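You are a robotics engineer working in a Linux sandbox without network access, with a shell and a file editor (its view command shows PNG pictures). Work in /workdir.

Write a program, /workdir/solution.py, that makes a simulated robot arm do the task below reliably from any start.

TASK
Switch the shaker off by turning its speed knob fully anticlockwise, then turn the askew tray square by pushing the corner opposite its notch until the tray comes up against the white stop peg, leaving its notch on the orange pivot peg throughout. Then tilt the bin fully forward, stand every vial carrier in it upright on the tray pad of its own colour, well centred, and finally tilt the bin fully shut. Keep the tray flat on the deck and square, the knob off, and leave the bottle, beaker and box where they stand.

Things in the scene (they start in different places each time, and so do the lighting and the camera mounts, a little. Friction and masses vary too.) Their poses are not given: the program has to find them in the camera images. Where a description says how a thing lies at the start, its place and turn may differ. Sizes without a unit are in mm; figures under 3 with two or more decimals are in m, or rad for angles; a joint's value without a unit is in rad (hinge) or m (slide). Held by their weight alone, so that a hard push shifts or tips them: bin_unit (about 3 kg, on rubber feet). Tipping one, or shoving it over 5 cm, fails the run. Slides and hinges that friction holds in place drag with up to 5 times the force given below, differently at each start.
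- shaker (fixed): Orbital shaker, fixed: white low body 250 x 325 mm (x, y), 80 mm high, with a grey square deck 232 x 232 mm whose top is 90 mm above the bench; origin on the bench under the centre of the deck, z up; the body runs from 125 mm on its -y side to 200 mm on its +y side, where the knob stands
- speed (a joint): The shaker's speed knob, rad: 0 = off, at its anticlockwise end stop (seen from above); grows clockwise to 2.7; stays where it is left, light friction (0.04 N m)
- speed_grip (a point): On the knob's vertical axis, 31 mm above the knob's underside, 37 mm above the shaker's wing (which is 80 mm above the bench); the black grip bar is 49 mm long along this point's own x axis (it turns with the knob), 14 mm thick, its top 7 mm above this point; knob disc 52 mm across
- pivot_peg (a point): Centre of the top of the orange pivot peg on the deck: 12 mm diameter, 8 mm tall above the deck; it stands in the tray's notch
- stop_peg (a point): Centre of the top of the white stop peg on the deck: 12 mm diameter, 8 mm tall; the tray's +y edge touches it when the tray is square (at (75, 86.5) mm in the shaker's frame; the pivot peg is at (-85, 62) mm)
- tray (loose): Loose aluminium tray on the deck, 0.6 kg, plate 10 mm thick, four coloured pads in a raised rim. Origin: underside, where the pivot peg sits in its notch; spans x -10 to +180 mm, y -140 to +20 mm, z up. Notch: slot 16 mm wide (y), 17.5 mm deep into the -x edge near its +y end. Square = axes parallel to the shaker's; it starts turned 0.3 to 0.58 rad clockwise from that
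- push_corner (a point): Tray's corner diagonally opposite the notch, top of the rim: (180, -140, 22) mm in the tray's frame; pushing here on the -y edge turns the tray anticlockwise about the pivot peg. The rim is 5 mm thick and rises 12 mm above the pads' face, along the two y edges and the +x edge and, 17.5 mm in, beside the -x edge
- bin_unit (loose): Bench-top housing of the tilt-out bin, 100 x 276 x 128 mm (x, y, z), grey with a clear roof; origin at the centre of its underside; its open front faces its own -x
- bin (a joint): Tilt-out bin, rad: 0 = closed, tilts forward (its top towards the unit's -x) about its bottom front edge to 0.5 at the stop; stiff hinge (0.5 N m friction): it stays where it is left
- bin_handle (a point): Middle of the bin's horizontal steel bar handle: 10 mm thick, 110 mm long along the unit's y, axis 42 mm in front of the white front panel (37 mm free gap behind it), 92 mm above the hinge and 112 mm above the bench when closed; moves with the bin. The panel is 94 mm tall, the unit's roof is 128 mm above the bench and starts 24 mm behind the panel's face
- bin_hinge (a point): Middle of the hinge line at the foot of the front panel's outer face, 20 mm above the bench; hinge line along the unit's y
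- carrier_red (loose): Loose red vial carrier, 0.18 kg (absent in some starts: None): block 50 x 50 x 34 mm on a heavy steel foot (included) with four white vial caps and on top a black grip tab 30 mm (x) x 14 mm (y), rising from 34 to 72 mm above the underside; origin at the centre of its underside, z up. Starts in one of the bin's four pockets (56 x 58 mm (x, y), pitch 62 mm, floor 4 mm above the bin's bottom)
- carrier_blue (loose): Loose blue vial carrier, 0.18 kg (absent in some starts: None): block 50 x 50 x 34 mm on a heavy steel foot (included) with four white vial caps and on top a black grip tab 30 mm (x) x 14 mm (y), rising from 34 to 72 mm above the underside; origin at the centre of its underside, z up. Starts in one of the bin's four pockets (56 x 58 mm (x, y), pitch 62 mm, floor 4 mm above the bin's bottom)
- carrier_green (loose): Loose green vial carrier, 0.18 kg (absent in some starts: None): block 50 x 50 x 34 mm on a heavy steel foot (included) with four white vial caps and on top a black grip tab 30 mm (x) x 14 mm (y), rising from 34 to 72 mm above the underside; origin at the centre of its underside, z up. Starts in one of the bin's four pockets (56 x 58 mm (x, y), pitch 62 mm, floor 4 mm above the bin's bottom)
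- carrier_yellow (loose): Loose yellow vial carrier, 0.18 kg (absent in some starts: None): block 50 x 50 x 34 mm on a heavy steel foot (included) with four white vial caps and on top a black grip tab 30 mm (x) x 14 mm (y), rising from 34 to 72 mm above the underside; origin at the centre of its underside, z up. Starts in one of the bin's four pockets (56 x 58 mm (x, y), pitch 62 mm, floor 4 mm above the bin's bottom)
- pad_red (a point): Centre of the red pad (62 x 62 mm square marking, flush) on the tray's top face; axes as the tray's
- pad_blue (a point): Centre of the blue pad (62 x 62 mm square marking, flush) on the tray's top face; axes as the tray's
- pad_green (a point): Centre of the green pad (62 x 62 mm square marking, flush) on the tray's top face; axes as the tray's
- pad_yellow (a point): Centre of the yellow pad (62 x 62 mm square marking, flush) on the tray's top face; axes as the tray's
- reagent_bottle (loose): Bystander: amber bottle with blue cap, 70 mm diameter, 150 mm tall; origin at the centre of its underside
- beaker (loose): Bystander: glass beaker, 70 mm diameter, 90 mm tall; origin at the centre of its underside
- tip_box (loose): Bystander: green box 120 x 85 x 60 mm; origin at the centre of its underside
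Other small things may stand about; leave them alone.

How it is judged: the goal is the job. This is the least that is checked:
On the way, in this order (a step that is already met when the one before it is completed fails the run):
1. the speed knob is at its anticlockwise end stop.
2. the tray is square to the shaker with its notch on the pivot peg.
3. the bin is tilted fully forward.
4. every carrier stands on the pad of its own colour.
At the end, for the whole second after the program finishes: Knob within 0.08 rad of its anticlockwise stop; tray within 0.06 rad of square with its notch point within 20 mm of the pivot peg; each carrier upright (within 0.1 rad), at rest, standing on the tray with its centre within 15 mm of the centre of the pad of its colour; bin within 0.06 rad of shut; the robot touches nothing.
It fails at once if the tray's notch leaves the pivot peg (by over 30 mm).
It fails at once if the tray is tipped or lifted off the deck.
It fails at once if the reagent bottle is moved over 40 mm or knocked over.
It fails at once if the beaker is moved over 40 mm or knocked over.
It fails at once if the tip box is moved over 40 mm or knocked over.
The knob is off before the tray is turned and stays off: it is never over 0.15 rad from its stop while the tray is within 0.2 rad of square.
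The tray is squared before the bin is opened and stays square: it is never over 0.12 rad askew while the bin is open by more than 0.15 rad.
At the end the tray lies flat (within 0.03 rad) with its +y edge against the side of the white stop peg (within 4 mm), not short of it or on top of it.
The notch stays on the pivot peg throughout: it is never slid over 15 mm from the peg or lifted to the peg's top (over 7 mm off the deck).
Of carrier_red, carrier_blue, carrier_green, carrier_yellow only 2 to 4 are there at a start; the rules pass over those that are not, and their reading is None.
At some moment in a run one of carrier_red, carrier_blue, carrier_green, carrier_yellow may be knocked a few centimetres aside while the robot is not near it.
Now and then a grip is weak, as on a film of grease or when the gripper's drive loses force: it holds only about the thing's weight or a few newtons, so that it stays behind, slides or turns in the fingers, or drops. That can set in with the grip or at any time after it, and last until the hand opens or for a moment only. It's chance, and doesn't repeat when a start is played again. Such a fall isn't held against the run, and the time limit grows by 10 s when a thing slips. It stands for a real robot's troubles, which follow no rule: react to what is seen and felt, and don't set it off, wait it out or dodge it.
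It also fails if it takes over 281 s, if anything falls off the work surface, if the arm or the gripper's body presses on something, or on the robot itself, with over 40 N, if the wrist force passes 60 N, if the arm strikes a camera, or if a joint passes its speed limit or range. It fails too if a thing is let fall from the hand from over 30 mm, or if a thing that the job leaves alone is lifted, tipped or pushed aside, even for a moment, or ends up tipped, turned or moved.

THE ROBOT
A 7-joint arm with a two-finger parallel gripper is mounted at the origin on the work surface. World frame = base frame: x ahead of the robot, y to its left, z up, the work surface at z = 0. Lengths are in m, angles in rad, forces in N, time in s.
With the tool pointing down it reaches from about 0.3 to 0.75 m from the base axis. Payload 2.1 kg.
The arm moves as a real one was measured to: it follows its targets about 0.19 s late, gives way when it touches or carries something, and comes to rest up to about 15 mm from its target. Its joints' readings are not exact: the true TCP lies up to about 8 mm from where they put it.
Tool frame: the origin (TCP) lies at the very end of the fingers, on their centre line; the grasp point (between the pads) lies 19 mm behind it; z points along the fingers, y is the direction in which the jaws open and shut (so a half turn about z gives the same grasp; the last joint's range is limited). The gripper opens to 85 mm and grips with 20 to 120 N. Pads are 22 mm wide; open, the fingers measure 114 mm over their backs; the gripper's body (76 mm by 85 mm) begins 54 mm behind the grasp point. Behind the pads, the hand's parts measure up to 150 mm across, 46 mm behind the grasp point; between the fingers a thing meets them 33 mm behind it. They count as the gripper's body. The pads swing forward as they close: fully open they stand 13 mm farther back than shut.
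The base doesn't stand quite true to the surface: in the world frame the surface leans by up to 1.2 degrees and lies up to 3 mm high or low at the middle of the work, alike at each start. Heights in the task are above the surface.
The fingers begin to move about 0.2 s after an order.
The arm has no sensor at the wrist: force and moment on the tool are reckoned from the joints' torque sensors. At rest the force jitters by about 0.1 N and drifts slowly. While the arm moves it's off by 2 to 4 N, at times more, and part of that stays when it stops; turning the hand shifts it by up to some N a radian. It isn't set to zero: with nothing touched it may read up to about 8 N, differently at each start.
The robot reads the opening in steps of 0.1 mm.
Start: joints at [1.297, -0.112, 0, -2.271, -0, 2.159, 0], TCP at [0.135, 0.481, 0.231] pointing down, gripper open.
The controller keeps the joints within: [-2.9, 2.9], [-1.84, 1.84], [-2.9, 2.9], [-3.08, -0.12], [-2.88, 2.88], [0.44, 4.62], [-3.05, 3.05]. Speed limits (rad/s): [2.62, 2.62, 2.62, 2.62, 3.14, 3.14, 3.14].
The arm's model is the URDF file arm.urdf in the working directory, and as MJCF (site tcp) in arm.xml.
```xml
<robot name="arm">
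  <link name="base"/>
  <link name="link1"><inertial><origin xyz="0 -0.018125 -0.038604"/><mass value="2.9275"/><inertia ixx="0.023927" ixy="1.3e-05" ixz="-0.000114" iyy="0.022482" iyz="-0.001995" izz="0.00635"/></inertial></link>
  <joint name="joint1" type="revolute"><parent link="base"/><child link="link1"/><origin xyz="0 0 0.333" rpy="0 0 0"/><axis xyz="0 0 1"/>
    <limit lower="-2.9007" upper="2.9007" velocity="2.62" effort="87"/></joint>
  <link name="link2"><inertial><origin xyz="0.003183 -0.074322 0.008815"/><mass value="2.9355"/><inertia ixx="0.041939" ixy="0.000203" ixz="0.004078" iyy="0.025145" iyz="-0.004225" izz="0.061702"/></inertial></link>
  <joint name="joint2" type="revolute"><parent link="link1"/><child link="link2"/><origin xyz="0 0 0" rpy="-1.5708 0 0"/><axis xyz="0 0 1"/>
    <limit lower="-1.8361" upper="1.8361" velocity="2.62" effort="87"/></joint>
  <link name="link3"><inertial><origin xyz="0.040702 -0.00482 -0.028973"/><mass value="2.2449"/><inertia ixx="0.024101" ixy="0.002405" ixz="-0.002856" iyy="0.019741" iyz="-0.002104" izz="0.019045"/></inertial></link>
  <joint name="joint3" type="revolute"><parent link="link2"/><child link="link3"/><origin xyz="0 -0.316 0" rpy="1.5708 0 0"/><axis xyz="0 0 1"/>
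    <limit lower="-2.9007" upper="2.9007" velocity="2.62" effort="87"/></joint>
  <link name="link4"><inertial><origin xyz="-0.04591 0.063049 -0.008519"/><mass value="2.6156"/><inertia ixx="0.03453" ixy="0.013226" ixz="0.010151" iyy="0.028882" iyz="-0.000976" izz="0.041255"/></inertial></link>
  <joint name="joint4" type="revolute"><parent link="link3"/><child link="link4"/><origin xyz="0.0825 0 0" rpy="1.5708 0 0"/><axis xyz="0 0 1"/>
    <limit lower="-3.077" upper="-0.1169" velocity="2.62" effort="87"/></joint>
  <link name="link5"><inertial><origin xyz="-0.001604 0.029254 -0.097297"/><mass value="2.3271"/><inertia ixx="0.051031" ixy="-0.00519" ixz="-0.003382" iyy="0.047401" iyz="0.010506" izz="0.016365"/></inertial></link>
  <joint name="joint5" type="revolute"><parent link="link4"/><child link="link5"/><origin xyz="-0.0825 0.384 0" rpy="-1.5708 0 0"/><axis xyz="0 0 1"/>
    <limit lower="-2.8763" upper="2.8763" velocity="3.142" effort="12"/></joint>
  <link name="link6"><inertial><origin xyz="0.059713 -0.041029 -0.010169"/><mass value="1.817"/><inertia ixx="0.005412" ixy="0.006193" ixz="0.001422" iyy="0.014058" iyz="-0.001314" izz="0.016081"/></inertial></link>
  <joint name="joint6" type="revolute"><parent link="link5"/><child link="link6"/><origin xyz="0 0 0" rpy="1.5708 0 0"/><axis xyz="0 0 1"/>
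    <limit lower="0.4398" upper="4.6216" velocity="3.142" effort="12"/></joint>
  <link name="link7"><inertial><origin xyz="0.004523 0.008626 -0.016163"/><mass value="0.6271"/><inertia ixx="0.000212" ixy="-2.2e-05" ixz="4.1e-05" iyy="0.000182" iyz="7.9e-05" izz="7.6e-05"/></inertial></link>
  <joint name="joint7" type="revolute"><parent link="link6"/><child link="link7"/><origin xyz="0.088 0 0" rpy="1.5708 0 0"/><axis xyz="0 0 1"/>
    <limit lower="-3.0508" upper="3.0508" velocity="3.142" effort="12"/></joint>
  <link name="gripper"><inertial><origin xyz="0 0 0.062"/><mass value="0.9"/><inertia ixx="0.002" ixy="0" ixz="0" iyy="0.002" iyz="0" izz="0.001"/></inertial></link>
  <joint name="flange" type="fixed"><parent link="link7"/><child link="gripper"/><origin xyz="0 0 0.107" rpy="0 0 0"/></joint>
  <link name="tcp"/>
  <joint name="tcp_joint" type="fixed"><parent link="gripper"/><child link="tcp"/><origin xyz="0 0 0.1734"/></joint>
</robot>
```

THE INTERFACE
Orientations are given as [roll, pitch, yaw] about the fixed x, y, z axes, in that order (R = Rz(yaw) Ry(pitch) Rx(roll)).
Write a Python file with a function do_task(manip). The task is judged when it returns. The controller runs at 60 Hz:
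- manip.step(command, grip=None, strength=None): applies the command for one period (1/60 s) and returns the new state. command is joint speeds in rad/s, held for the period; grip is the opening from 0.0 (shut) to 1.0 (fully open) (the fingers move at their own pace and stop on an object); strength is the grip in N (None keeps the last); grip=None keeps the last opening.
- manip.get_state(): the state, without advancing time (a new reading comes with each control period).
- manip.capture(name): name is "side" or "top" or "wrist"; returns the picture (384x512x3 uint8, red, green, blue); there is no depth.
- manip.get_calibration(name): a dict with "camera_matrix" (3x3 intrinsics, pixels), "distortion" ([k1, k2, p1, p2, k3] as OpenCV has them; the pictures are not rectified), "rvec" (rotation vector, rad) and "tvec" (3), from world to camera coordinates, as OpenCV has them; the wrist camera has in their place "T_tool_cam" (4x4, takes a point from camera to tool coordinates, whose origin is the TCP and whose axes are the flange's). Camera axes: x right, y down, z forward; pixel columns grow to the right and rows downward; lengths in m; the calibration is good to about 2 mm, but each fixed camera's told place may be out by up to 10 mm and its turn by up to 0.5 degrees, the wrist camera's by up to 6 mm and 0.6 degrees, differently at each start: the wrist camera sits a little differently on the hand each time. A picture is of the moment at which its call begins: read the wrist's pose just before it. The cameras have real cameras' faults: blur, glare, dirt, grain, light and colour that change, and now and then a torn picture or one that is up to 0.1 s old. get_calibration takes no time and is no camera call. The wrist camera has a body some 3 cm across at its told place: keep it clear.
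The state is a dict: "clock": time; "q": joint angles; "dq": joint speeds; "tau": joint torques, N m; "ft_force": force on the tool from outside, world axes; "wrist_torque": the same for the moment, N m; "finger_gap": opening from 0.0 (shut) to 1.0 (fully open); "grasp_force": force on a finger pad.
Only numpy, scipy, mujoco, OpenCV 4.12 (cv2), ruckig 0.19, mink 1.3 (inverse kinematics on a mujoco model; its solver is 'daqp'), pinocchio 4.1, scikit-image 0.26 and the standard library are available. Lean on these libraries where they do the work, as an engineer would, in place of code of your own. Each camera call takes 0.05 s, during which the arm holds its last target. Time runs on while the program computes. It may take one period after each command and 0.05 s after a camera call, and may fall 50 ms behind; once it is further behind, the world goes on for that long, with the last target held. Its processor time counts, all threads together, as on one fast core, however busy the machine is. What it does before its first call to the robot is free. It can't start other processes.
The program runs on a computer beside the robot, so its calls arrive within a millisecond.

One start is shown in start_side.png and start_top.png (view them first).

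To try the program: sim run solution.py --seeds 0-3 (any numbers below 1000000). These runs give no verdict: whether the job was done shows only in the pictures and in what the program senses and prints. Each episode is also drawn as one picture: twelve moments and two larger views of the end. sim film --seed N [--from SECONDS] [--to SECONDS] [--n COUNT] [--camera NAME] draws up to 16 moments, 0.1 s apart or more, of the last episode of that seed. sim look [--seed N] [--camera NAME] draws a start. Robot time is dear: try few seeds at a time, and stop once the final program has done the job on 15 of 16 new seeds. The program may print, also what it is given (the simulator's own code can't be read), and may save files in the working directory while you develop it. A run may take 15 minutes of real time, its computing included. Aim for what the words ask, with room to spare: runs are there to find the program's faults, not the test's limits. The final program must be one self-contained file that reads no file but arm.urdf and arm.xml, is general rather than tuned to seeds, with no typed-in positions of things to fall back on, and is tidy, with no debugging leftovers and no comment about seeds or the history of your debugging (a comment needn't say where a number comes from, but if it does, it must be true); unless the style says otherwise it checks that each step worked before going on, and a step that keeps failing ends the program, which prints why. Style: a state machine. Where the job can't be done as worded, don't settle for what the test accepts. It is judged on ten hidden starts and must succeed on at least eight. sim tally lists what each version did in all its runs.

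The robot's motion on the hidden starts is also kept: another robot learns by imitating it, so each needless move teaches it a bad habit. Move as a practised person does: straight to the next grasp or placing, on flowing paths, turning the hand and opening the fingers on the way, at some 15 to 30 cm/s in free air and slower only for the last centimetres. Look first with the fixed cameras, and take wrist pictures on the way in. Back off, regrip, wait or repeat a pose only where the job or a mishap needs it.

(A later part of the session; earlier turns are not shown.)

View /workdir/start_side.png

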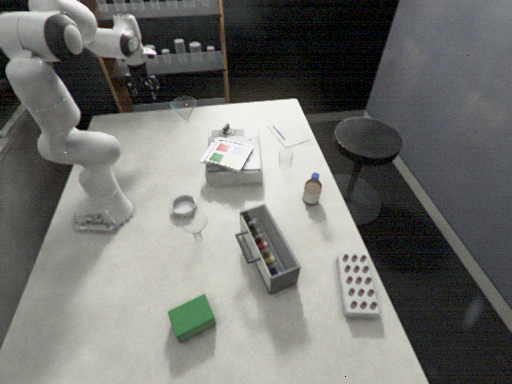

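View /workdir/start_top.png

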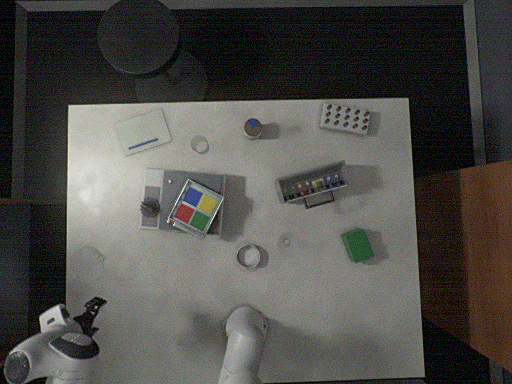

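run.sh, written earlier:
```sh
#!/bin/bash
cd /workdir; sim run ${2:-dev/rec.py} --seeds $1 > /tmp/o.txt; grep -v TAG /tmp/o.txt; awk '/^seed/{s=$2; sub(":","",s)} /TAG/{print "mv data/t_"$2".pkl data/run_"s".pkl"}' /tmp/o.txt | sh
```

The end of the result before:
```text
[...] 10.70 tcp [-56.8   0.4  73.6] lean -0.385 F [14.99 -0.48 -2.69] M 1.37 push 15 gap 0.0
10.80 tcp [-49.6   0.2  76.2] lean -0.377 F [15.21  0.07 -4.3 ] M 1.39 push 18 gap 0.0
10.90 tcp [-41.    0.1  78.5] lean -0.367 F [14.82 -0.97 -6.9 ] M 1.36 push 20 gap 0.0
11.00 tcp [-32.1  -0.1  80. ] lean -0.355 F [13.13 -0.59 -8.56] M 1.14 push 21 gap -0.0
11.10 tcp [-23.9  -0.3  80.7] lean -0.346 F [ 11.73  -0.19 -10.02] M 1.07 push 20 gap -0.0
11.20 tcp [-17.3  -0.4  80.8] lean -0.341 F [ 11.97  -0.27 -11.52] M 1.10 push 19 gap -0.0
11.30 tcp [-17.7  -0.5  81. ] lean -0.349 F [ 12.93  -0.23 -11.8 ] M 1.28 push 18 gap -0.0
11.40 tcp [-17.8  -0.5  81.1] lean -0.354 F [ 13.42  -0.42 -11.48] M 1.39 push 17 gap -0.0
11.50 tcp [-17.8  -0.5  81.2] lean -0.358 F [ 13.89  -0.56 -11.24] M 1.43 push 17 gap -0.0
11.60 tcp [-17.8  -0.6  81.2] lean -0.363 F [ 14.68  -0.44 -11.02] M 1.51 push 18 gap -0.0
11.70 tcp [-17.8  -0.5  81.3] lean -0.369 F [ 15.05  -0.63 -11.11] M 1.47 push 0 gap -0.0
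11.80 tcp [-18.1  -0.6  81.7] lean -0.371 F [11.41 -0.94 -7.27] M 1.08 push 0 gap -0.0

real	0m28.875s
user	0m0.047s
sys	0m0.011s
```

```bash
cd /workdir; grep -A3 'angle (' /tmp/o.txt | grep -o 'float64([-0-9.e]*))'; python dev/mom.py 3 5 6 | awk 'NR%2==1 || /swing/'; python - <<'E'
import sys; sys.path.insert(0,'dev')
from show import *
o=[]
for s in (3,4,5,6):
    d=load(s); n=len(d['pics']); I=[i for i,p in enumerate(d['pics']) if p.name=='wrist' and p.t>8]; o+=[shown(d,I[0],k=1.2),shown(d,I[-1],k=1.2),show(d['pics'][-1],None,(230,140,358,236),4.8)]
grid([x[:460,:614] for x in o],3)
E
```

View /tmp/a.png

```text
float64(0.01704057281067141))
float64(0.04058779165603565))
float64(0.06690860642661367))
float64(-0.0007289286863176835))
3 open_bin/swing
5.58 tcp [-41.7   4.3  78.8] lean 0.000 F [ 2.24 -2.39 -2.09] M 0.00 push 0 gap 8.7
5.78 tcp [-41.6   4.4  78.6] lean 0.032 F [-3.72 -2.72 -2.83] M -0.73 push 1 gap 8.7
5.98 tcp [-41.2   4.6  78.3] lean 0.080 F [-6.74 -2.54 -4.22] M -1.06 push 4 gap 8.7
6.18 tcp [-43.5   4.8  76.7] lean 0.123 F [-9.28 -4.25 -8.44] M -1.52 push 8 gap 8.7
6.38 tcp [-52.7   5.3  71.1] lean 0.154 F [-10.09  -4.56 -10.6 ] M -1.59 push 13 gap 8.7
6.58 tcp [-62.    5.8  63.8] lean 0.184 F [ -9.48  -5.44 -14.34] M -1.43 push 17 gap 8.7
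6.78 tcp [-71.6   6.2  55.3] lean 0.192 F [-10.3   -4.34 -12.95] M -1.47 push 21 gap 8.7
6.98 tcp [-80.8   6.5  45. ] lean 0.198 F [ -8.09  -3.94 -14.02] M -1.33 push 22 gap 8.7
7.18 tcp [-85.9   6.5  38.2] lean 0.206 F [ -5.08  -4.3  -13.53] M -1.19 push 0 gap 8.7
3 shut_bin/swing
10.60 tcp [-61.6  -1.3  70.4] lean -0.351 F [ 2.   -1.31  0.98] M 0.29 push 1 gap 0.0
10.80 tcp [-61.1  -1.3  71.4] lean -0.359 F [ 4.18 -0.63  2.44] M 0.45 push 2 gap 0.0
11.00 tcp [-60.9  -1.2  71.6] lean -0.377 F [ 9.18 -0.77  0.71] M 0.85 push 8 gap 0.0
11.20 tcp [-56.5  -1.2  73.6] lean -0.385 F [13.3  -0.09 -2.65] M 0.96 push 15 gap 0.0
11.40 tcp [-41.8  -1.6  78.7] lean -0.372 F [14.09  0.83 -6.22] M 1.07 push 20 gap 0.0
11.60 tcp [-24.5  -2.2  81.5] lean -0.354 F [ 12.     0.76 -10.28] M 1.03 push 21 gap -0.0
11.80 tcp [-15.8  -2.5  81.8] lean -0.350 F [ 11.43   1.55 -11.62] M 0.99 push 18 gap -0.0
12.00 tcp [-15.9  -2.6  82. ] lean -0.360 F [ 11.21  -0.24 -10.59] M 0.89 push 18 gap -0.0
12.20 tcp [-15.9  -2.5  82.2] lean -0.370 F [ 12.83  -0.58 -10.76] M 1.02 push 19 gap -0.0
12.40 tcp [-15.8  -2.5  82.4] lean -0.380 F [ 15.37  -0.03 -12.88] M 1.24 push 0 gap -0.0
5 open_bin/swing
5.02 tcp [-42.    3.5  79.2] lean 0.000 F [ 0.05  1.68 -0.55] M 0.08 push 0 gap 8.6
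5.22 tcp [-41.9   3.6  79. ] lean 0.035 F [-2.58 -0.57 -1.89] M -0.44 push 1 gap 8.6
5.42 tcp [-41.4   3.9  78.6] lean 0.085 F [-6.72 -0.99 -2.89] M -0.68 push 4 gap 8.6
5.62 tcp [-44.2   4.2  76.8] lean 0.128 F [-9.26 -0.1  -4.73] M -0.94 push 8 gap 8.6
5.82 tcp [-53.2   4.6  71.3] lean 0.160 F [-8.89 -1.3  -8.24] M -1.10 push 13 gap 8.6
6.02 tcp [-62.2   5.1  64.3] lean 0.192 F [ -8.83  -3.66 -11.57] M -1.11 push 17 gap 8.6
6.22 tcp [-72.1   5.5  55.6] lean 0.199 F [-9.04 -1.87 -9.53] M -1.00 push 21 gap 8.6
6.42 tcp [-80.7   5.8  45.5] lean 0.203 F [ -7.35  -3.09 -12.02] M -1.18 push 22 gap 8.6
6.62 tcp [-85.3   5.8  39.5] lean 0.212 F [ -4.34  -2.73 -10.85] M -0.73 push 0 gap 8.6
5 shut_bin/swing
10.03 tcp [-61.4  -0.5  70.5] lean -0.351 F [-0.09 -0.28  1.1 ] M 0.11 push 1 gap 0.0
10.23 tcp [-60.9  -0.8  71.6] lean -0.359 F [ 2.85 -1.19  2.3 ] M 0.51 push 2 gap 0.0
10.43 tcp [-60.7  -0.8  71.8] lean -0.376 F [ 7.42 -1.28  1.54] M 0.79 push 7 gap 0.0
10.63 tcp [-57.9  -0.8  72.9] lean -0.389 F [12.99 -1.36 -1.08] M 1.13 push 14 gap 0.0
10.83 tcp [-42.5  -1.2  74. ] lean -0.372 F [13.01 -1.04 -4.04] M 0.84 push 19 gap 0.0
11.03 tcp [-27.4  -1.4  73.6] lean -0.360 F [12.51 -0.35 -6.63] M 0.92 push 21 gap 0.0
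11.23 tcp [-20.7  -1.7  73.6] lean -0.360 F [12.4  -0.56 -7.92] M 1.00 push 22 gap -0.0
11.43 tcp [-19.5  -1.7  73.7] lean -0.368 F [13.62 -1.23 -8.47] M 1.18 push 23 gap -0.0
11.63 tcp [-15.4  -2.   73.6] lean -0.368 F [ 14.48  -1.62 -10.46] M 1.15 push 25 gap -0.0
11.83 tcp [-9.9 -2.2 73.5] lean -0.366 F [ 16.73  -0.69 -12.3 ] M 1.39 push 26 gap -0.0
12.03 tcp [-7.3 -2.6 73.8] lean -0.370 F [ 11.59  -2.43 -10.65] M 0.94 push 0 gap -0.0
6 open_bin/swing
5.30 tcp [-41.7   3.7  78.2] lean -0.001 F [ 2.58 -0.39 -2.  ] M 0.30 push 0 gap 8.7
5.50 tcp [-41.9   3.5  78.1] lean 0.005 F [ 0.83 -1.61 -3.31] M 0.05 push 0 gap 8.7
5.70 tcp [-41.5   3.7  77.9] lean 0.054 F [-5.55 -0.71 -3.58] M -0.89 push 2 gap 8.7
5.90 tcp [-45.6   4.   75.4] lean 0.091 F [-7.08 -2.01 -5.08] M -1.31 push 6 gap 8.7
6.10 tcp [-55.3   4.4  69.2] lean 0.122 F [-7.64 -3.58 -8.09] M -1.17 push 10 gap 8.7
6.30 tcp [-64.8   5.   61.5] lean 0.153 F [ -8.24  -4.17 -10.35] M -1.18 push 14 gap 8.7
6.50 tcp [-74.9   5.4  51.3] lean 0.172 F [-6.96 -1.75 -8.09] M -0.86 push 15 gap 8.7
6.70 tcp [-78.6   5.6  46.6] lean 0.186 F [ -5.53  -4.04 -14.55] M -1.50 push 15 gap 8.7
6.90 tcp [-77.8   5.4  47.4] lean 0.204 F [ -5.14  -5.78 -13.27] M -1.46 push 0 gap 8.7
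6 shut_bin/swing
10.32 tcp [-62.1  -1.5  70.7] lean -0.350 F [ 0.19  0.3  -0.25] M -0.03 push 1 gap 0.0
10.52 tcp [-60.9  -1.9  72.2] lean -0.356 F [ 4.19 -0.13  0.93] M 0.50 push 2 gap 0.0
10.72 tcp [-59.   -1.9  73.2] lean -0.369 F [ 7.86 -0.85 -1.23] M 0.80 push 6 gap 0.0
10.92 tcp [-48.6  -2.3  77.5] lean -0.365 F [ 8.84  0.31 -3.25] M 0.88 push 12 gap 0.0
11.12 tcp [-33.4  -2.7  81.4] lean -0.353 F [ 7.42  1.13 -6.22] M 0.67 push 13 gap -0.0
11.32 tcp [-20.9  -3.2  82.8] lean -0.346 F [ 4.84  0.46 -7.67] M 0.35 push 11 gap -0.0
11.52 tcp [-16.1  -3.4  83. ] lean -0.349 F [ 4.63 -0.38 -7.17] M 0.37 push 8 gap -0.0
11.72 tcp [-16.1  -3.4  83.3] lean -0.357 F [ 4.99 -0.48 -5.87] M 0.45 push 7 gap -0.0
11.92 tcp [-16.   -3.4  83.4] lean -0.365 F [ 6.82 -0.84 -5.99] M 0.65 push 8 gap -0.0
12.12 tcp [-15.8  -3.2  83.5] lean -0.375 F [10.38 -0.81 -7.52] M 1.07 push 0 gap -0.0
```

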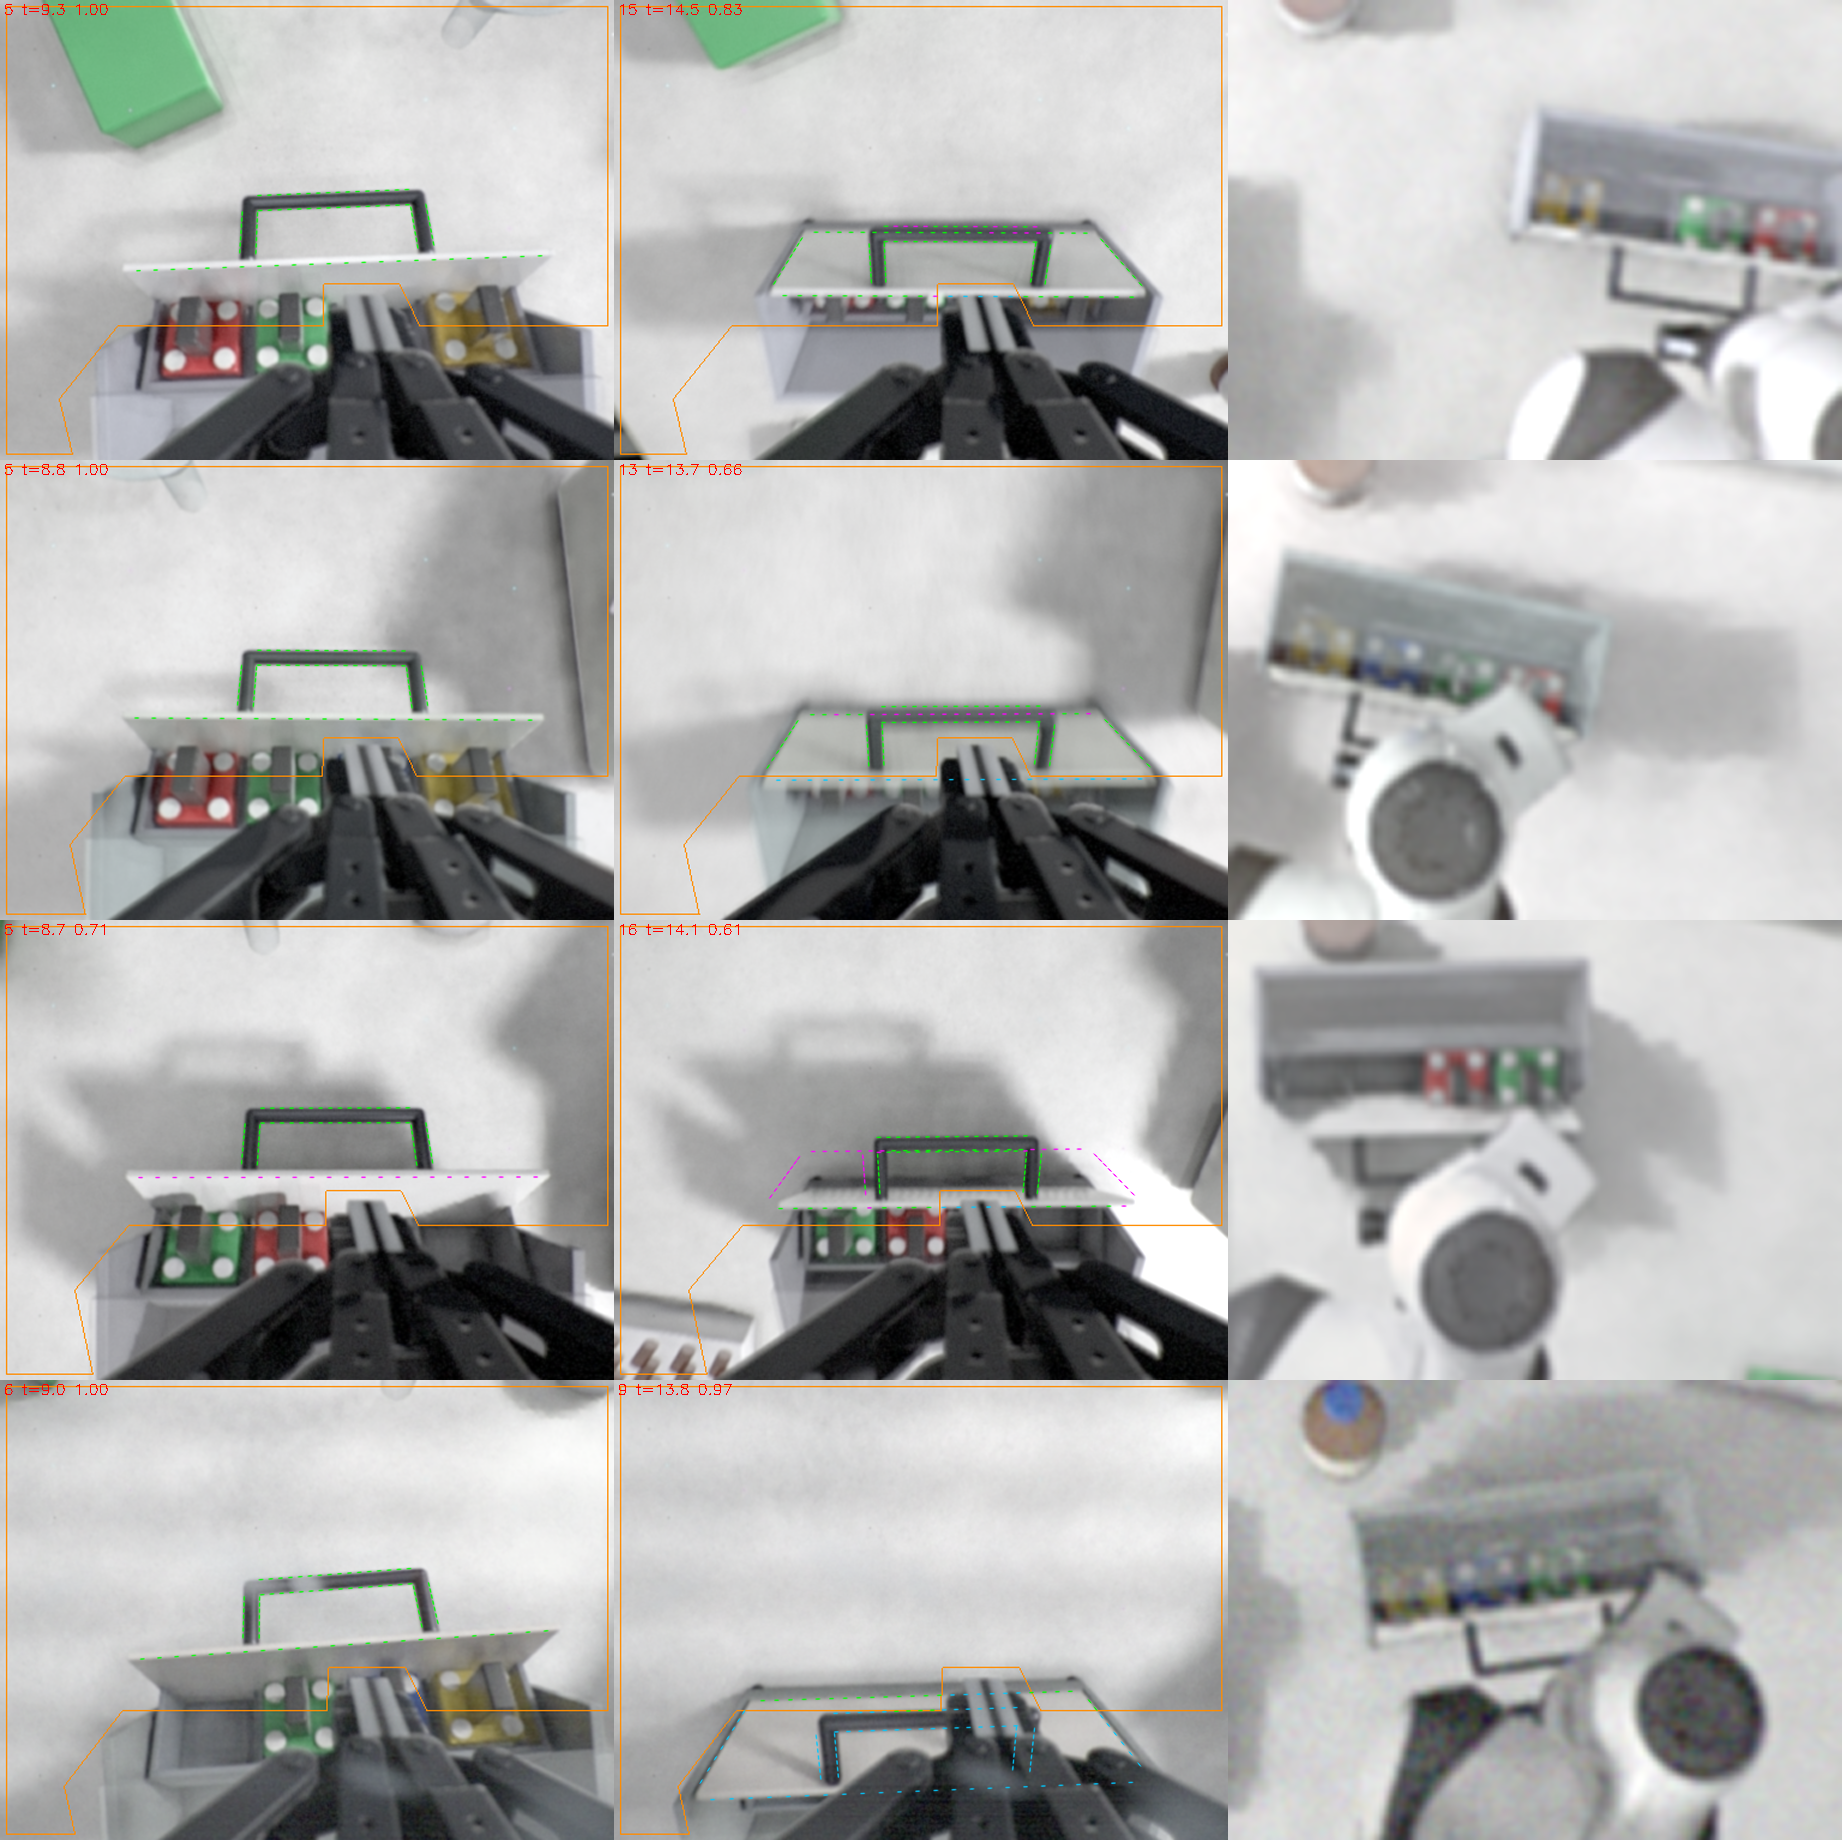

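```bash
cd /workdir; cat > dev/post.py <<'E'
import sys; sys.path.insert(0,'dev')
import rec, numpy as np
def patch(S):
    at=S.at; POST=at(-18,55,92)
    def go(j):
        arm=j.arm; H=lambda a:S.tilted(j.hinge,a)@POST@at(pitch=.3)@at(z=-14)
        def look():
            arm.go(j.hinge@at(-75,0,190,pitch=-.15)); arm.run(-.2)
            for a in (.01,.25,.5): r=j.measure_bin(j.glance(),a,4); S.print('look',a,r[1],r[3],(np.linalg.inv(j.hinge)@r[2])[:3,3]*1e3)
        def swing(a,b,load):
            arm.go(H(a)@at(z=60)); arm.run(.3); arm.go(H(a),.08); arm.run(); arm.wait(.1); S.print('gap',arm.grasp(120)); arm.wait(.1)
            arm.push=j.hinge[:3,:3]@load; arm.follow(H,a,b,.093,.03); arm.run(-.3); j.glance(); arm.relax(); arm.wait(.2); arm.release(28); arm.go(arm.goal@at(z=60)); arm.run(.3); look()
        arm.opening=28; j.approach(H(0),110,35); j.hinge=j.sight(lambda pic:j.measure_bin(pic,0.,12),'bin')[2]; look()
        def open_bin(): swing(0,.56,[-3,0,-2])
        def shut_bin(): swing(.5,-.07,[6,0,-10])
        open_bin(); shut_bin()
    S.Job.reach_knob=go
def do_task(m): rec.do_task(m,patch)
E
dev/run.sh 4-5 dev/post.py; cat > dev/mom2.py <<'E'
from show import *
np.set_printoptions(precision=1)
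for s in sys.argv[1:]:
  d=load(s); h=d['job']['hinge']; R=h[:3,:3]; L=d['log']
  G=[i for i in range(1,len(L)) if 'grasp' in L[i]['where'] and 'grasp' not in L[i-1]['where'] and '_bin' in L[i]['where']]
  for g in G:
    l0=L[g+6]; print(s,l0['where']); i=g+24
    while i<len(L) and 'release' not in L[i-12]['where']:
        l=L[i]; F=-R.T@(l['force']-l0['force']); T=-R.T@(l['torque']-l0['torque']); H=np.linalg.inv(h)@l['hand']; r=(H@at(z=14))[:3,3]; C=np.cross(.254*H[:3,2],F)[1]+T[1]
        print('%.2f'%l['clock'],'post',(r*1e3).round(1),'ang %.3f'%(np.arctan2(-r[0],r[2])-np.arctan2(18,92)),'lean %.3f'%(.3+np.arctan2(-H[0,2],H[2,2])),'F',F,'C %.2f M %.2f'%(C,C+np.cross(r,F)[1]),'gap %.1f gf %.0f'%(l['finger_gap']*85,l['grasp_force']),'lag',R.T@l['lag']*1e3); i+=8
E
python dev/mom2.py 4 5
```

```text
seed 4: ran (20.38 s, 0.23 s of it while the program computed)
  peaks (forces smoothed over 0.04 s; joint_speed as a share of its limit): {'wrist_N': 18.58, 'joint_speed': 0.7}
  printed:
    [4.8] look 0.01 0.25860249588046635 0.060498331597896665 [ 4.0499  2.7602 -0.6493]
    [4.9] look 0.25 0.318787754619772 0.13444098215200023 [7.0422 2.9074 1.3125]
    [4.9] look 0.5 0.13095238095238096 0.4823305969122922 [0.1193 0.0009 0.015 ]
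    [7.3] gap 5.796721311475409
    [11.8] look 0.01 0.5249735016079214 -0.013253369059925817 [ 1.7912 14.7062 -0.1878]
    [11.9] look 0.25 0.30372704622917107 0.27484685603101716 [ 2.559  -0.8286 -1.2915]
    [11.9] look 0.5 0.9372298238111634 0.5053927643262655 [1.1616 3.6031 0.0339]
    [14.2] gap 5.90023419203747
    [18.9] look 0.01 0.15411563746055706 0.12440088202828581 [ 0.566   4.3733 -0.4678]
    [19.0] look 0.25 0.20588200521448052 0.1507549844848044 [ 3.549   3.0564 -0.5152]
    [19.0] look 0.5 0.06342120116561924 0.6175683724696867 [-0.7925  0.1894 -0.0972]
seed 5: ran (20.37 s, 0.24 s of it while the program computed)
  peaks (forces smoothed over 0.04 s; joint_speed as a share of its limit): {'wrist_N': 16.31, 'joint_speed': 0.67}
  printed:
    [4.8] look 0.01 0.38966098483236417 -0.0218684700765564 [2.805  0.9367 2.306 ]
    [4.8] look 0.25 0.2932826667692978 0.19291129359645098 [11.2267  2.9147  2.2856]
    [4.9] look 0.5 0.156968899601977 0.5870454824380437 [-0.7202  0.5886 -0.0375]
    [7.3] gap 5.693208430913349
    [11.8] look 0.01 0.5906671950577106 -0.027600733726268235 [-0.912   2.0869 -0.3635]
    [11.9] look 0.25 0.29297437718512237 0.22335085733185756 [-0.0108  1.754  -1.8696]
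    [11.9] look 0.5 0.9761904761904762 0.5163834189713654 [0.9134 2.1549 0.0951]
    [14.2] gap 5.589695550351288
    [18.9] look 0.01 0.33698445863770154 0.04623011357680648 [3.8751 1.55   1.0904]
    [18.9] look 0.25 0.2016120279606863 0.2754986491518506 [5.3676 2.377  2.1332]
    [19.0] look 0.5 0.20116103042842262 0.5751087264367429 [-0.5118 -0.1237 -0.0622]
seed 4 drawn, picture: /workdir/pics/film_35_4.png
seed 5 drawn, picture: /workdir/pics/film_35_5.png
2 run
4 go/open_bin/swing/grasp/wait
7.26 post [-18.1  57.8  94.2] ang -0.004 lean 0.003 F [-1.4  0.6 -1.4] C -0.03 M -0.19 gap 5.8 gf 118 lag [ 0.  -2.9 -2.2]
7.39 post [-18.1  57.8  94.2] ang -0.004 lean 0.003 F [-1.5  0.4 -1.6] C -0.08 M -0.25 gap 5.8 gf 118 lag [ 0.1 -2.8 -2.2]
7.53 post [-18.   57.7  94.2] ang -0.005 lean 0.003 F [-1.4  0.3 -1.6] C -0.09 M -0.25 gap 5.8 gf 118 lag [-0.  -2.8 -2.2]
7.66 post [-18.2  58.   94.1] ang -0.002 lean 0.031 F [0.2 1.5 0.5] C -0.38 M -0.35 gap 5.8 gf 118 lag [-2.7 -3.1 -3. ]
7.79 post [-19.6  58.3  93.8] ang 0.013 lean 0.087 F [-5.7  0.7 -2. ] C -0.71 M -1.28 gap 5.8 gf 118 lag [-5.6 -3.3 -3.4]
7.92 post [-23.6  58.7  92.9] ang 0.055 lean 0.130 F [-5.9  0.1 -3.5] C -0.86 M -1.49 gap 5.8 gf 118 lag [-5.5 -3.8 -3.7]
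8.06 post [-27.4  59.   91.8] ang 0.097 lean 0.173 F [-5.6 -0.1 -3.4] C -0.87 M -1.48 gap 5.8 gf 118 lag [-5.4 -4.1 -3.9]
8.19 post [-31.4  59.4  90.5] ang 0.141 lean 0.215 F [-5.6  0.1 -3.4] C -0.92 M -1.54 gap 5.8 gf 118 lag [-5.2 -4.5 -4.2]
8.32 post [-35.2  59.8  89.1] ang 0.183 lean 0.258 F [-4.8 -0.  -4.3] C -0.92 M -1.50 gap 5.8 gf 118 lag [-5.1 -5.  -4.4]
8.46 post [-39.   60.3  87.5] ang 0.226 lean 0.301 F [-4.5 -0.1 -3.6] C -0.91 M -1.45 gap 5.8 gf 118 lag [-4.9 -5.4 -4.6]
8.59 post [-42.6  60.7  85.8] ang 0.268 lean 0.344 F [-5.   0.5 -3.5] C -0.99 M -1.57 gap 5.8 gf 118 lag [-4.8 -5.8 -4.8]
8.72 post [-46.3  61.1  83.8] ang 0.311 lean 0.387 F [-5.   0.7 -3.9] C -1.09 M -1.69 gap 5.8 gf 118 lag [-4.6 -6.3 -5. ]
8.86 post [-49.9  61.6  81.7] ang 0.355 lean 0.429 F [-4.3  1.2 -3.8] C -1.05 M -1.59 gap 5.8 gf 118 lag [-4.3 -6.7 -5.1]
8.99 post [-53.3  62.   79.4] ang 0.398 lean 0.472 F [-4.2 -0.2 -4.1] C -1.12 M -1.68 gap 5.8 gf 118 lag [-4.1 -7.2 -5.4]
9.12 post [-56.6  62.5  77.1] ang 0.440 lean 0.514 F [-4.1 -0.8 -4.4] C -1.19 M -1.75 gap 5.8 gf 118 lag [-3.9 -7.7 -5.5]
9.26 post [-59.2  63.   75.1] ang 0.474 lean 0.558 F [-4.  -1.4 -5.6] C -1.24 M -1.87 gap 5.8 gf 118 lag [-4.  -8.1 -5.9]
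9.39 post [-60.   63.1  74.6] ang 0.484 lean 0.570 F [-3.1 -0.2 -4.8] C -1.24 M -1.75 gap 5.8 gf 118 lag [-4.  -8.4 -6.2]
9.53 post [-59.6  63.1  74.9] ang 0.480 lean 0.571 F [-4.  -0.3 -4.3] C -1.37 M -1.93 gap 5.8 gf 118 lag [-4.5 -8.4 -6.6]
9.71 post [-59.6  63.1  74.9] ang 0.479 lean 0.571 F [-4.2 -0.2 -4.1] C -1.40 M -1.96 gap 5.8 gf 118 lag [-4.5 -8.4 -6.6]
9.84 post [-58.5  63.3  75.8] ang 0.464 lean 0.572 F [-4.2  0.9 -1.4] C -1.52 M -1.92 gap 5.7 gf 117 lag [-4.9 -7.5 -6.5]
9.97 post [-58.4  63.2  75.9] ang 0.462 lean 0.568 F [-5.5  0.6  4.4] C -1.50 M -1.66 gap 5.7 gf 117 lag [-2.9 -3.2 -3.5]
4 go/shut_bin/swing/grasp/wait
14.19 post [-59.   62.4  73.7] ang 0.482 lean 0.505 F [ 1.9 -1.6 -1.6] C -0.03 M 0.01 gap 5.9 gf 118 lag [-0.9 -7.4 -1.6]
14.32 post [-59.   62.4  73.7] ang 0.482 lean 0.505 F [ 2.9 -1.5 -2.1] C -0.02 M 0.07 gap 5.9 gf 118 lag [-0.9 -7.5 -1.6]
14.46 post [-59.   62.3  73.6] ang 0.483 lean 0.504 F [ 3.6 -1.8 -3. ] C -0.02 M 0.07 gap 5.9 gf 118 lag [-0.9 -7.4 -1.5]
14.59 post [-58.9  62.   73.7] ang 0.481 lean 0.471 F [ 7.9 -2.2 -9.9] C 0.30 M 0.29 gap 5.9 gf 119 lag [ 1.1 -7.1  0.2]
14.72 post [-57.8  61.5  74.7] ang 0.465 lean 0.420 F [ 10.6  -2.3 -10.9] C 0.69 M 0.86 gap 5.9 gf 119 lag [ 3.7 -6.5  1.8]
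14.86 post [-54.5  61.   77.2] ang 0.421 lean 0.379 F [ 10.6  -2.3 -10.9] C 0.82 M 1.05 gap 5.9 gf 119 lag [ 3.7 -6.   1.6]
14.99 post [-51.   60.6  79.6] ang 0.376 lean 0.336 F [  9.7  -1.8 -10.6] C 0.83 M 1.06 gap 5.9 gf 119 lag [ 3.6 -5.6  1.3]
15.12 post [-47.3  60.2  81.9] ang 0.331 lean 0.293 F [  9.4  -1.1 -11. ] C 0.84 M 1.09 gap 5.9 gf 119 lag [ 3.5 -5.1  1. ]
15.26 post [-43.5  59.7  84. ] ang 0.285 lean 0.250 F [  9.4  -2.4 -10.8] C 0.90 M 1.22 gap 5.9 gf 119 lag [ 3.3 -4.7  0.7]
15.39 post [-39.7  59.2  85.9] ang 0.240 lean 0.206 F [  9.9  -2.2 -12.4] C 0.95 M 1.31 gap 5.9 gf 119 lag [ 3.2 -4.2  0.4]
15.53 post [-35.8  58.8  87.6] ang 0.195 lean 0.163 F [  9.1  -2.  -11.8] C 0.98 M 1.35 gap 5.9 gf 119 lag [ 3.1 -3.8  0.2]
15.66 post [-31.9  58.4  89.1] ang 0.150 lean 0.120 F [  8.6  -2.  -12.7] C 0.98 M 1.34 gap 5.9 gf 119 lag [ 2.9 -3.4  0. ]
15.79 post [-27.9  58.1  90.4] ang 0.106 lean 0.077 F [  8.7  -2.1 -13.3] C 1.06 M 1.48 gap 5.9 gf 119 lag [ 2.8 -2.9 -0.1]
15.93 post [-23.8  57.7  91.6] ang 0.061 lean 0.034 F [  7.9  -1.6 -13. ] C 1.05 M 1.46 gap 5.9 gf 118 lag [ 2.6 -2.6 -0.3]
16.06 post [-19.8  57.3  92.5] ang 0.017 lean -0.009 F [  7.7  -1.8 -12.5] C 1.13 M 1.60 gap 5.9 gf 118 lag [ 2.5 -2.3 -0.4]
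16.19 post [-18.2  57.1  92.9] ang 0.000 lean -0.059 F [ 11.2  -1.4 -12.6] C 1.55 M 2.36 gap 5.9 gf 119 lag [ 4.5 -1.9 -0.3]
16.32 post [-17.3  57.1  93.7] ang -0.011 lean -0.086 F [ 16.3   1.2 -10.1] C 1.76 M 3.12 gap 5.9 gf 118 lag [ 6.2 -1.9 -0.7]
16.46 post [-18.1  56.9  93.2] ang -0.001 lean -0.088 F [12.3  0.3 -8.6] C 1.93 M 2.92 gap 5.9 gf 118 lag [ 6.5 -1.7 -0.8]
16.64 post [-18.2  57.   93.2] ang -0.000 lean -0.088 F [ 10.3  -1.1 -11.9] C 1.87 M 2.61 gap 5.9 gf 118 lag [ 6.9 -1.8 -0.3]
16.77 post [-18.3  57.2  93.4] ang 0.000 lean -0.088 F [ 8.8  0.1 -8.2] C 1.88 M 2.56 gap 5.9 gf 118 lag [ 6.1 -1.8 -0.4]
16.91 post [-18.4  57.2  93.5] ang 0.001 lean -0.087 F [ 4.8  2.  -0.7] C 2.03 M 2.47 gap 5.9 gf 117 lag [ 2.1 -0.6 -0.5]
5 go/open_bin/swing/grasp/wait
7.22 post [-20.2  56.8  91.8] ang 0.024 lean -0.005 F [ 2.4 -0.8 -2. ] C 0.01 M 0.19 gap 5.7 gf 118 lag [ 2.3 -1.8  0.1]
7.36 post [-20.3  56.8  91.8] ang 0.024 lean -0.005 F [ 2.8 -0.5 -2. ] C 0.02 M 0.24 gap 5.7 gf 118 lag [ 2.3 -1.8  0.1]
7.49 post [-20.4  56.7  91.8] ang 0.025 lean -0.005 F [ 1.8 -0.4 -2. ] C 0.01 M 0.13 gap 5.7 gf 118 lag [ 2.4 -1.8  0.2]
7.62 post [-20.6  56.7  91.7] ang 0.028 lean 0.024 F [ 0.8 -2.8 -0.6] C -0.34 M -0.28 gap 5.7 gf 118 lag [-0.2 -1.6 -0.5]
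7.76 post [-22.1  57.   91.2] ang 0.045 lean 0.078 F [-4.1 -2.4 -3.8] C -0.77 M -1.22 gap 5.7 gf 118 lag [-2.9 -1.9 -0.8]
7.89 post [-26.1  57.3  90.1] ang 0.088 lean 0.121 F [-4.6 -3.6 -4. ] C -0.81 M -1.33 gap 5.7 gf 118 lag [-2.9 -2.1 -1. ]
8.03 post [-29.9  57.6  89. ] ang 0.131 lean 0.163 F [-5.1 -4.2 -4.8] C -0.93 M -1.52 gap 5.7 gf 118 lag [-2.8 -2.4 -1.1]
8.16 post [-33.8  57.9  87.5] ang 0.176 lean 0.206 F [-4.4 -5.3 -5.6] C -1.09 M -1.66 gap 5.7 gf 118 lag [-2.7 -2.7 -1.2]
8.29 post [-37.6  58.2  86. ] ang 0.219 lean 0.249 F [-4.4 -4.6 -4.9] C -1.03 M -1.59 gap 5.7 gf 118 lag [-2.6 -3.1 -1.3]
8.43 post [-41.3  58.6  84.2] ang 0.262 lean 0.292 F [-5.2 -4.4 -5.2] C -1.06 M -1.71 gap 5.7 gf 118 lag [-2.5 -3.4 -1.3]
8.56 post [-45.   59.   82.3] ang 0.307 lean 0.334 F [-4.9 -5.1 -5.5] C -1.14 M -1.79 gap 5.7 gf 118 lag [-2.3 -3.8 -1.4]
8.69 post [-48.5  59.3  80.3] ang 0.350 lean 0.377 F [-4.3 -4.6 -5.9] C -1.25 M -1.88 gap 5.7 gf 118 lag [-2.3 -4.2 -1.4]
8.82 post [-51.9  59.7  78.1] ang 0.393 lean 0.420 F [-3.1 -4.6 -6.1] C -1.40 M -1.96 gap 5.7 gf 118 lag [-2.2 -4.6 -1.5]
8.96 post [-55.1  60.2  75.7] ang 0.436 lean 0.463 F [-3.3 -4.1 -5.6] C -1.36 M -1.92 gap 5.7 gf 118 lag [-2.1 -5.  -1.6]
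9.09 post [-58.3  60.6  73.3] ang 0.479 lean 0.505 F [-3.5 -5.2 -6.1] C -1.44 M -2.04 gap 5.7 gf 118 lag [-2.1 -5.4 -1.6]
9.22 post [-61.1  61.   70.8] ang 0.519 lean 0.548 F [-3.7 -5.1 -7.3] C -1.44 M -2.15 gap 5.7 gf 118 lag [-2.  -5.9 -1.7]
9.36 post [-61.2  61.   70.8] ang 0.520 lean 0.562 F [-3.2 -4.8 -8.4] C -1.71 M -2.45 gap 5.7 gf 118 lag [-2.7 -6.  -2.3]
9.49 post [-60.9  60.9  71. ] ang 0.516 lean 0.562 F [-3.2 -4.8 -7.4] C -1.87 M -2.55 gap 5.7 gf 118 lag [-3.2 -5.9 -2.6]
9.68 post [-60.9  61.   71. ] ang 0.516 lean 0.562 F [-3.1 -4.7 -7.3] C -1.87 M -2.53 gap 5.7 gf 118 lag [-3.2 -5.9 -2.6]
9.81 post [-60.6  61.2  71.2] ang 0.512 lean 0.562 F [-1.1 -2.5 -6. ] C -1.88 M -2.33 gap 5.7 gf 118 lag [-2.9 -5.  -2.4]
9.94 post [-60.6  61.2  71.4] ang 0.511 lean 0.559 F [-1.8 -0.7 -2.1] C -1.85 M -2.10 gap 5.7 gf 117 lag [-0.9 -1.4 -0.9]
5 go/shut_bin/swing/grasp/wait
14.18 post [-58.3  60.4  73.3] ang 0.479 lean 0.503 F [ 3.2 -2.7 -3. ] C -0.16 M -0.10 gap 5.6 gf 118 lag [-1.6 -5.4 -1.2]
14.31 post [-58.4  60.4  73.2] ang 0.480 lean 0.503 F [ 2.7 -2.3 -2.2] C -0.14 M -0.07 gap 5.6 gf 118 lag [-1.5 -5.4 -1.1]
14.44 post [-58.4  60.3  73.2] ang 0.480 lean 0.503 F [ 3.5 -2.3 -3.1] C -0.13 M -0.05 gap 5.6 gf 118 lag [-1.5 -5.4 -1. ]
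14.57 post [-58.2  60.2  73.1] ang 0.479 lean 0.469 F [ 8.4 -1.4 -9.4] C 0.21 M 0.28 gap 5.6 gf 119 lag [ 0.4 -5.3  0.7]
14.71 post [-57.3  59.8  73.8] ang 0.467 lean 0.418 F [ 11.   -0.9 -10.7] C 0.64 M 0.83 gap 5.6 gf 120 lag [ 3.1 -4.9  2.6]
14.84 post [-54.1  59.4  76.3] ang 0.423 lean 0.378 F [ 10.8  -0.8 -11.8] C 0.61 M 0.80 gap 5.6 gf 120 lag [ 3.3 -4.6  2.4]
14.97 post [-50.6  59.   78.7] ang 0.378 lean 0.335 F [ 10.7  -0.5 -11.8] C 0.65 M 0.90 gap 5.6 gf 120 lag [ 3.2 -4.2  2.1]
15.11 post [-46.9  58.6  81. ] ang 0.331 lean 0.292 F [ 10.3  -0.5 -10.9] C 0.81 M 1.13 gap 5.6 gf 120 lag [ 3.1 -3.8  1.8]
15.24 post [-43.1  58.3  83.1] ang 0.286 lean 0.249 F [ 10.3  -0.4 -11.2] C 0.82 M 1.20 gap 5.6 gf 120 lag [ 2.9 -3.5  1.5]
15.38 post [-39.3  58.   85. ] ang 0.240 lean 0.206 F [  8.5  -0.2 -10.6] C 0.98 M 1.29 gap 5.6 gf 119 lag [ 2.8 -3.1  1.2]
15.51 post [-35.4  57.6  86.8] ang 0.194 lean 0.163 F [  8.7   0.1 -11.1] C 0.96 M 1.32 gap 5.6 gf 119 lag [ 2.6 -2.8  1. ]
15.64 post [-31.4  57.4  88.3] ang 0.149 lean 0.120 F [  8.    0.1 -11.2] C 1.01 M 1.36 gap 5.6 gf 119 lag [ 2.4 -2.5  0.8]
15.78 post [-27.4  57.1  89.7] ang 0.103 lean 0.077 F [  7.4   0.7 -11.7] C 0.98 M 1.33 gap 5.6 gf 119 lag [ 2.3 -2.3  0.6]
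15.91 post [-23.3  56.9  90.8] ang 0.058 lean 0.034 F [  7.7   0.  -11.9] C 0.98 M 1.40 gap 5.6 gf 119 lag [ 2.1 -2.   0.5]
16.04 post [-19.2  56.6  91.8] ang 0.013 lean -0.009 F [  7.1   1.  -11.5] C 1.06 M 1.49 gap 5.6 gf 119 lag [ 2.  -1.7  0.3]
16.18 post [-16.7  56.4  92.3] ang -0.014 lean -0.056 F [  8.2   1.6 -11.2] C 1.26 M 1.82 gap 5.6 gf 119 lag [ 3.  -1.5  0.3]
16.31 post [-15.1  56.   92.7] ang -0.031 lean -0.081 F [ 9.9 -1.  -7.7] C 1.49 M 2.29 gap 5.6 gf 119 lag [ 4.1 -1.2  0.3]
16.44 post [-14.9  56.2  92.3] ang -0.033 lean -0.080 F [ 7.   0.4 -8.2] C 1.69 M 2.22 gap 5.6 gf 119 lag [ 3.5 -1.4  0.6]
16.62 post [-14.9  56.2  92.3] ang -0.033 lean -0.080 F [ 6.1  0.9 -9.7] C 1.68 M 2.10 gap 5.6 gf 119 lag [ 3.5 -1.4  0.6]
16.76 post [-14.8  56.   92.6] ang -0.035 lean -0.079 F [ 5.4  0.2 -6.2] C 1.65 M 2.06 gap 5.6 gf 119 lag [ 2.7 -0.9  0.2]
16.89 post [-14.9  56.1  92.7] ang -0.034 lean -0.079 F [ 4.6  0.6 -2.7] C 1.57 M 1.95 gap 5.6 gf 119 lag [ 0.3 -0.1 -0.3]
```

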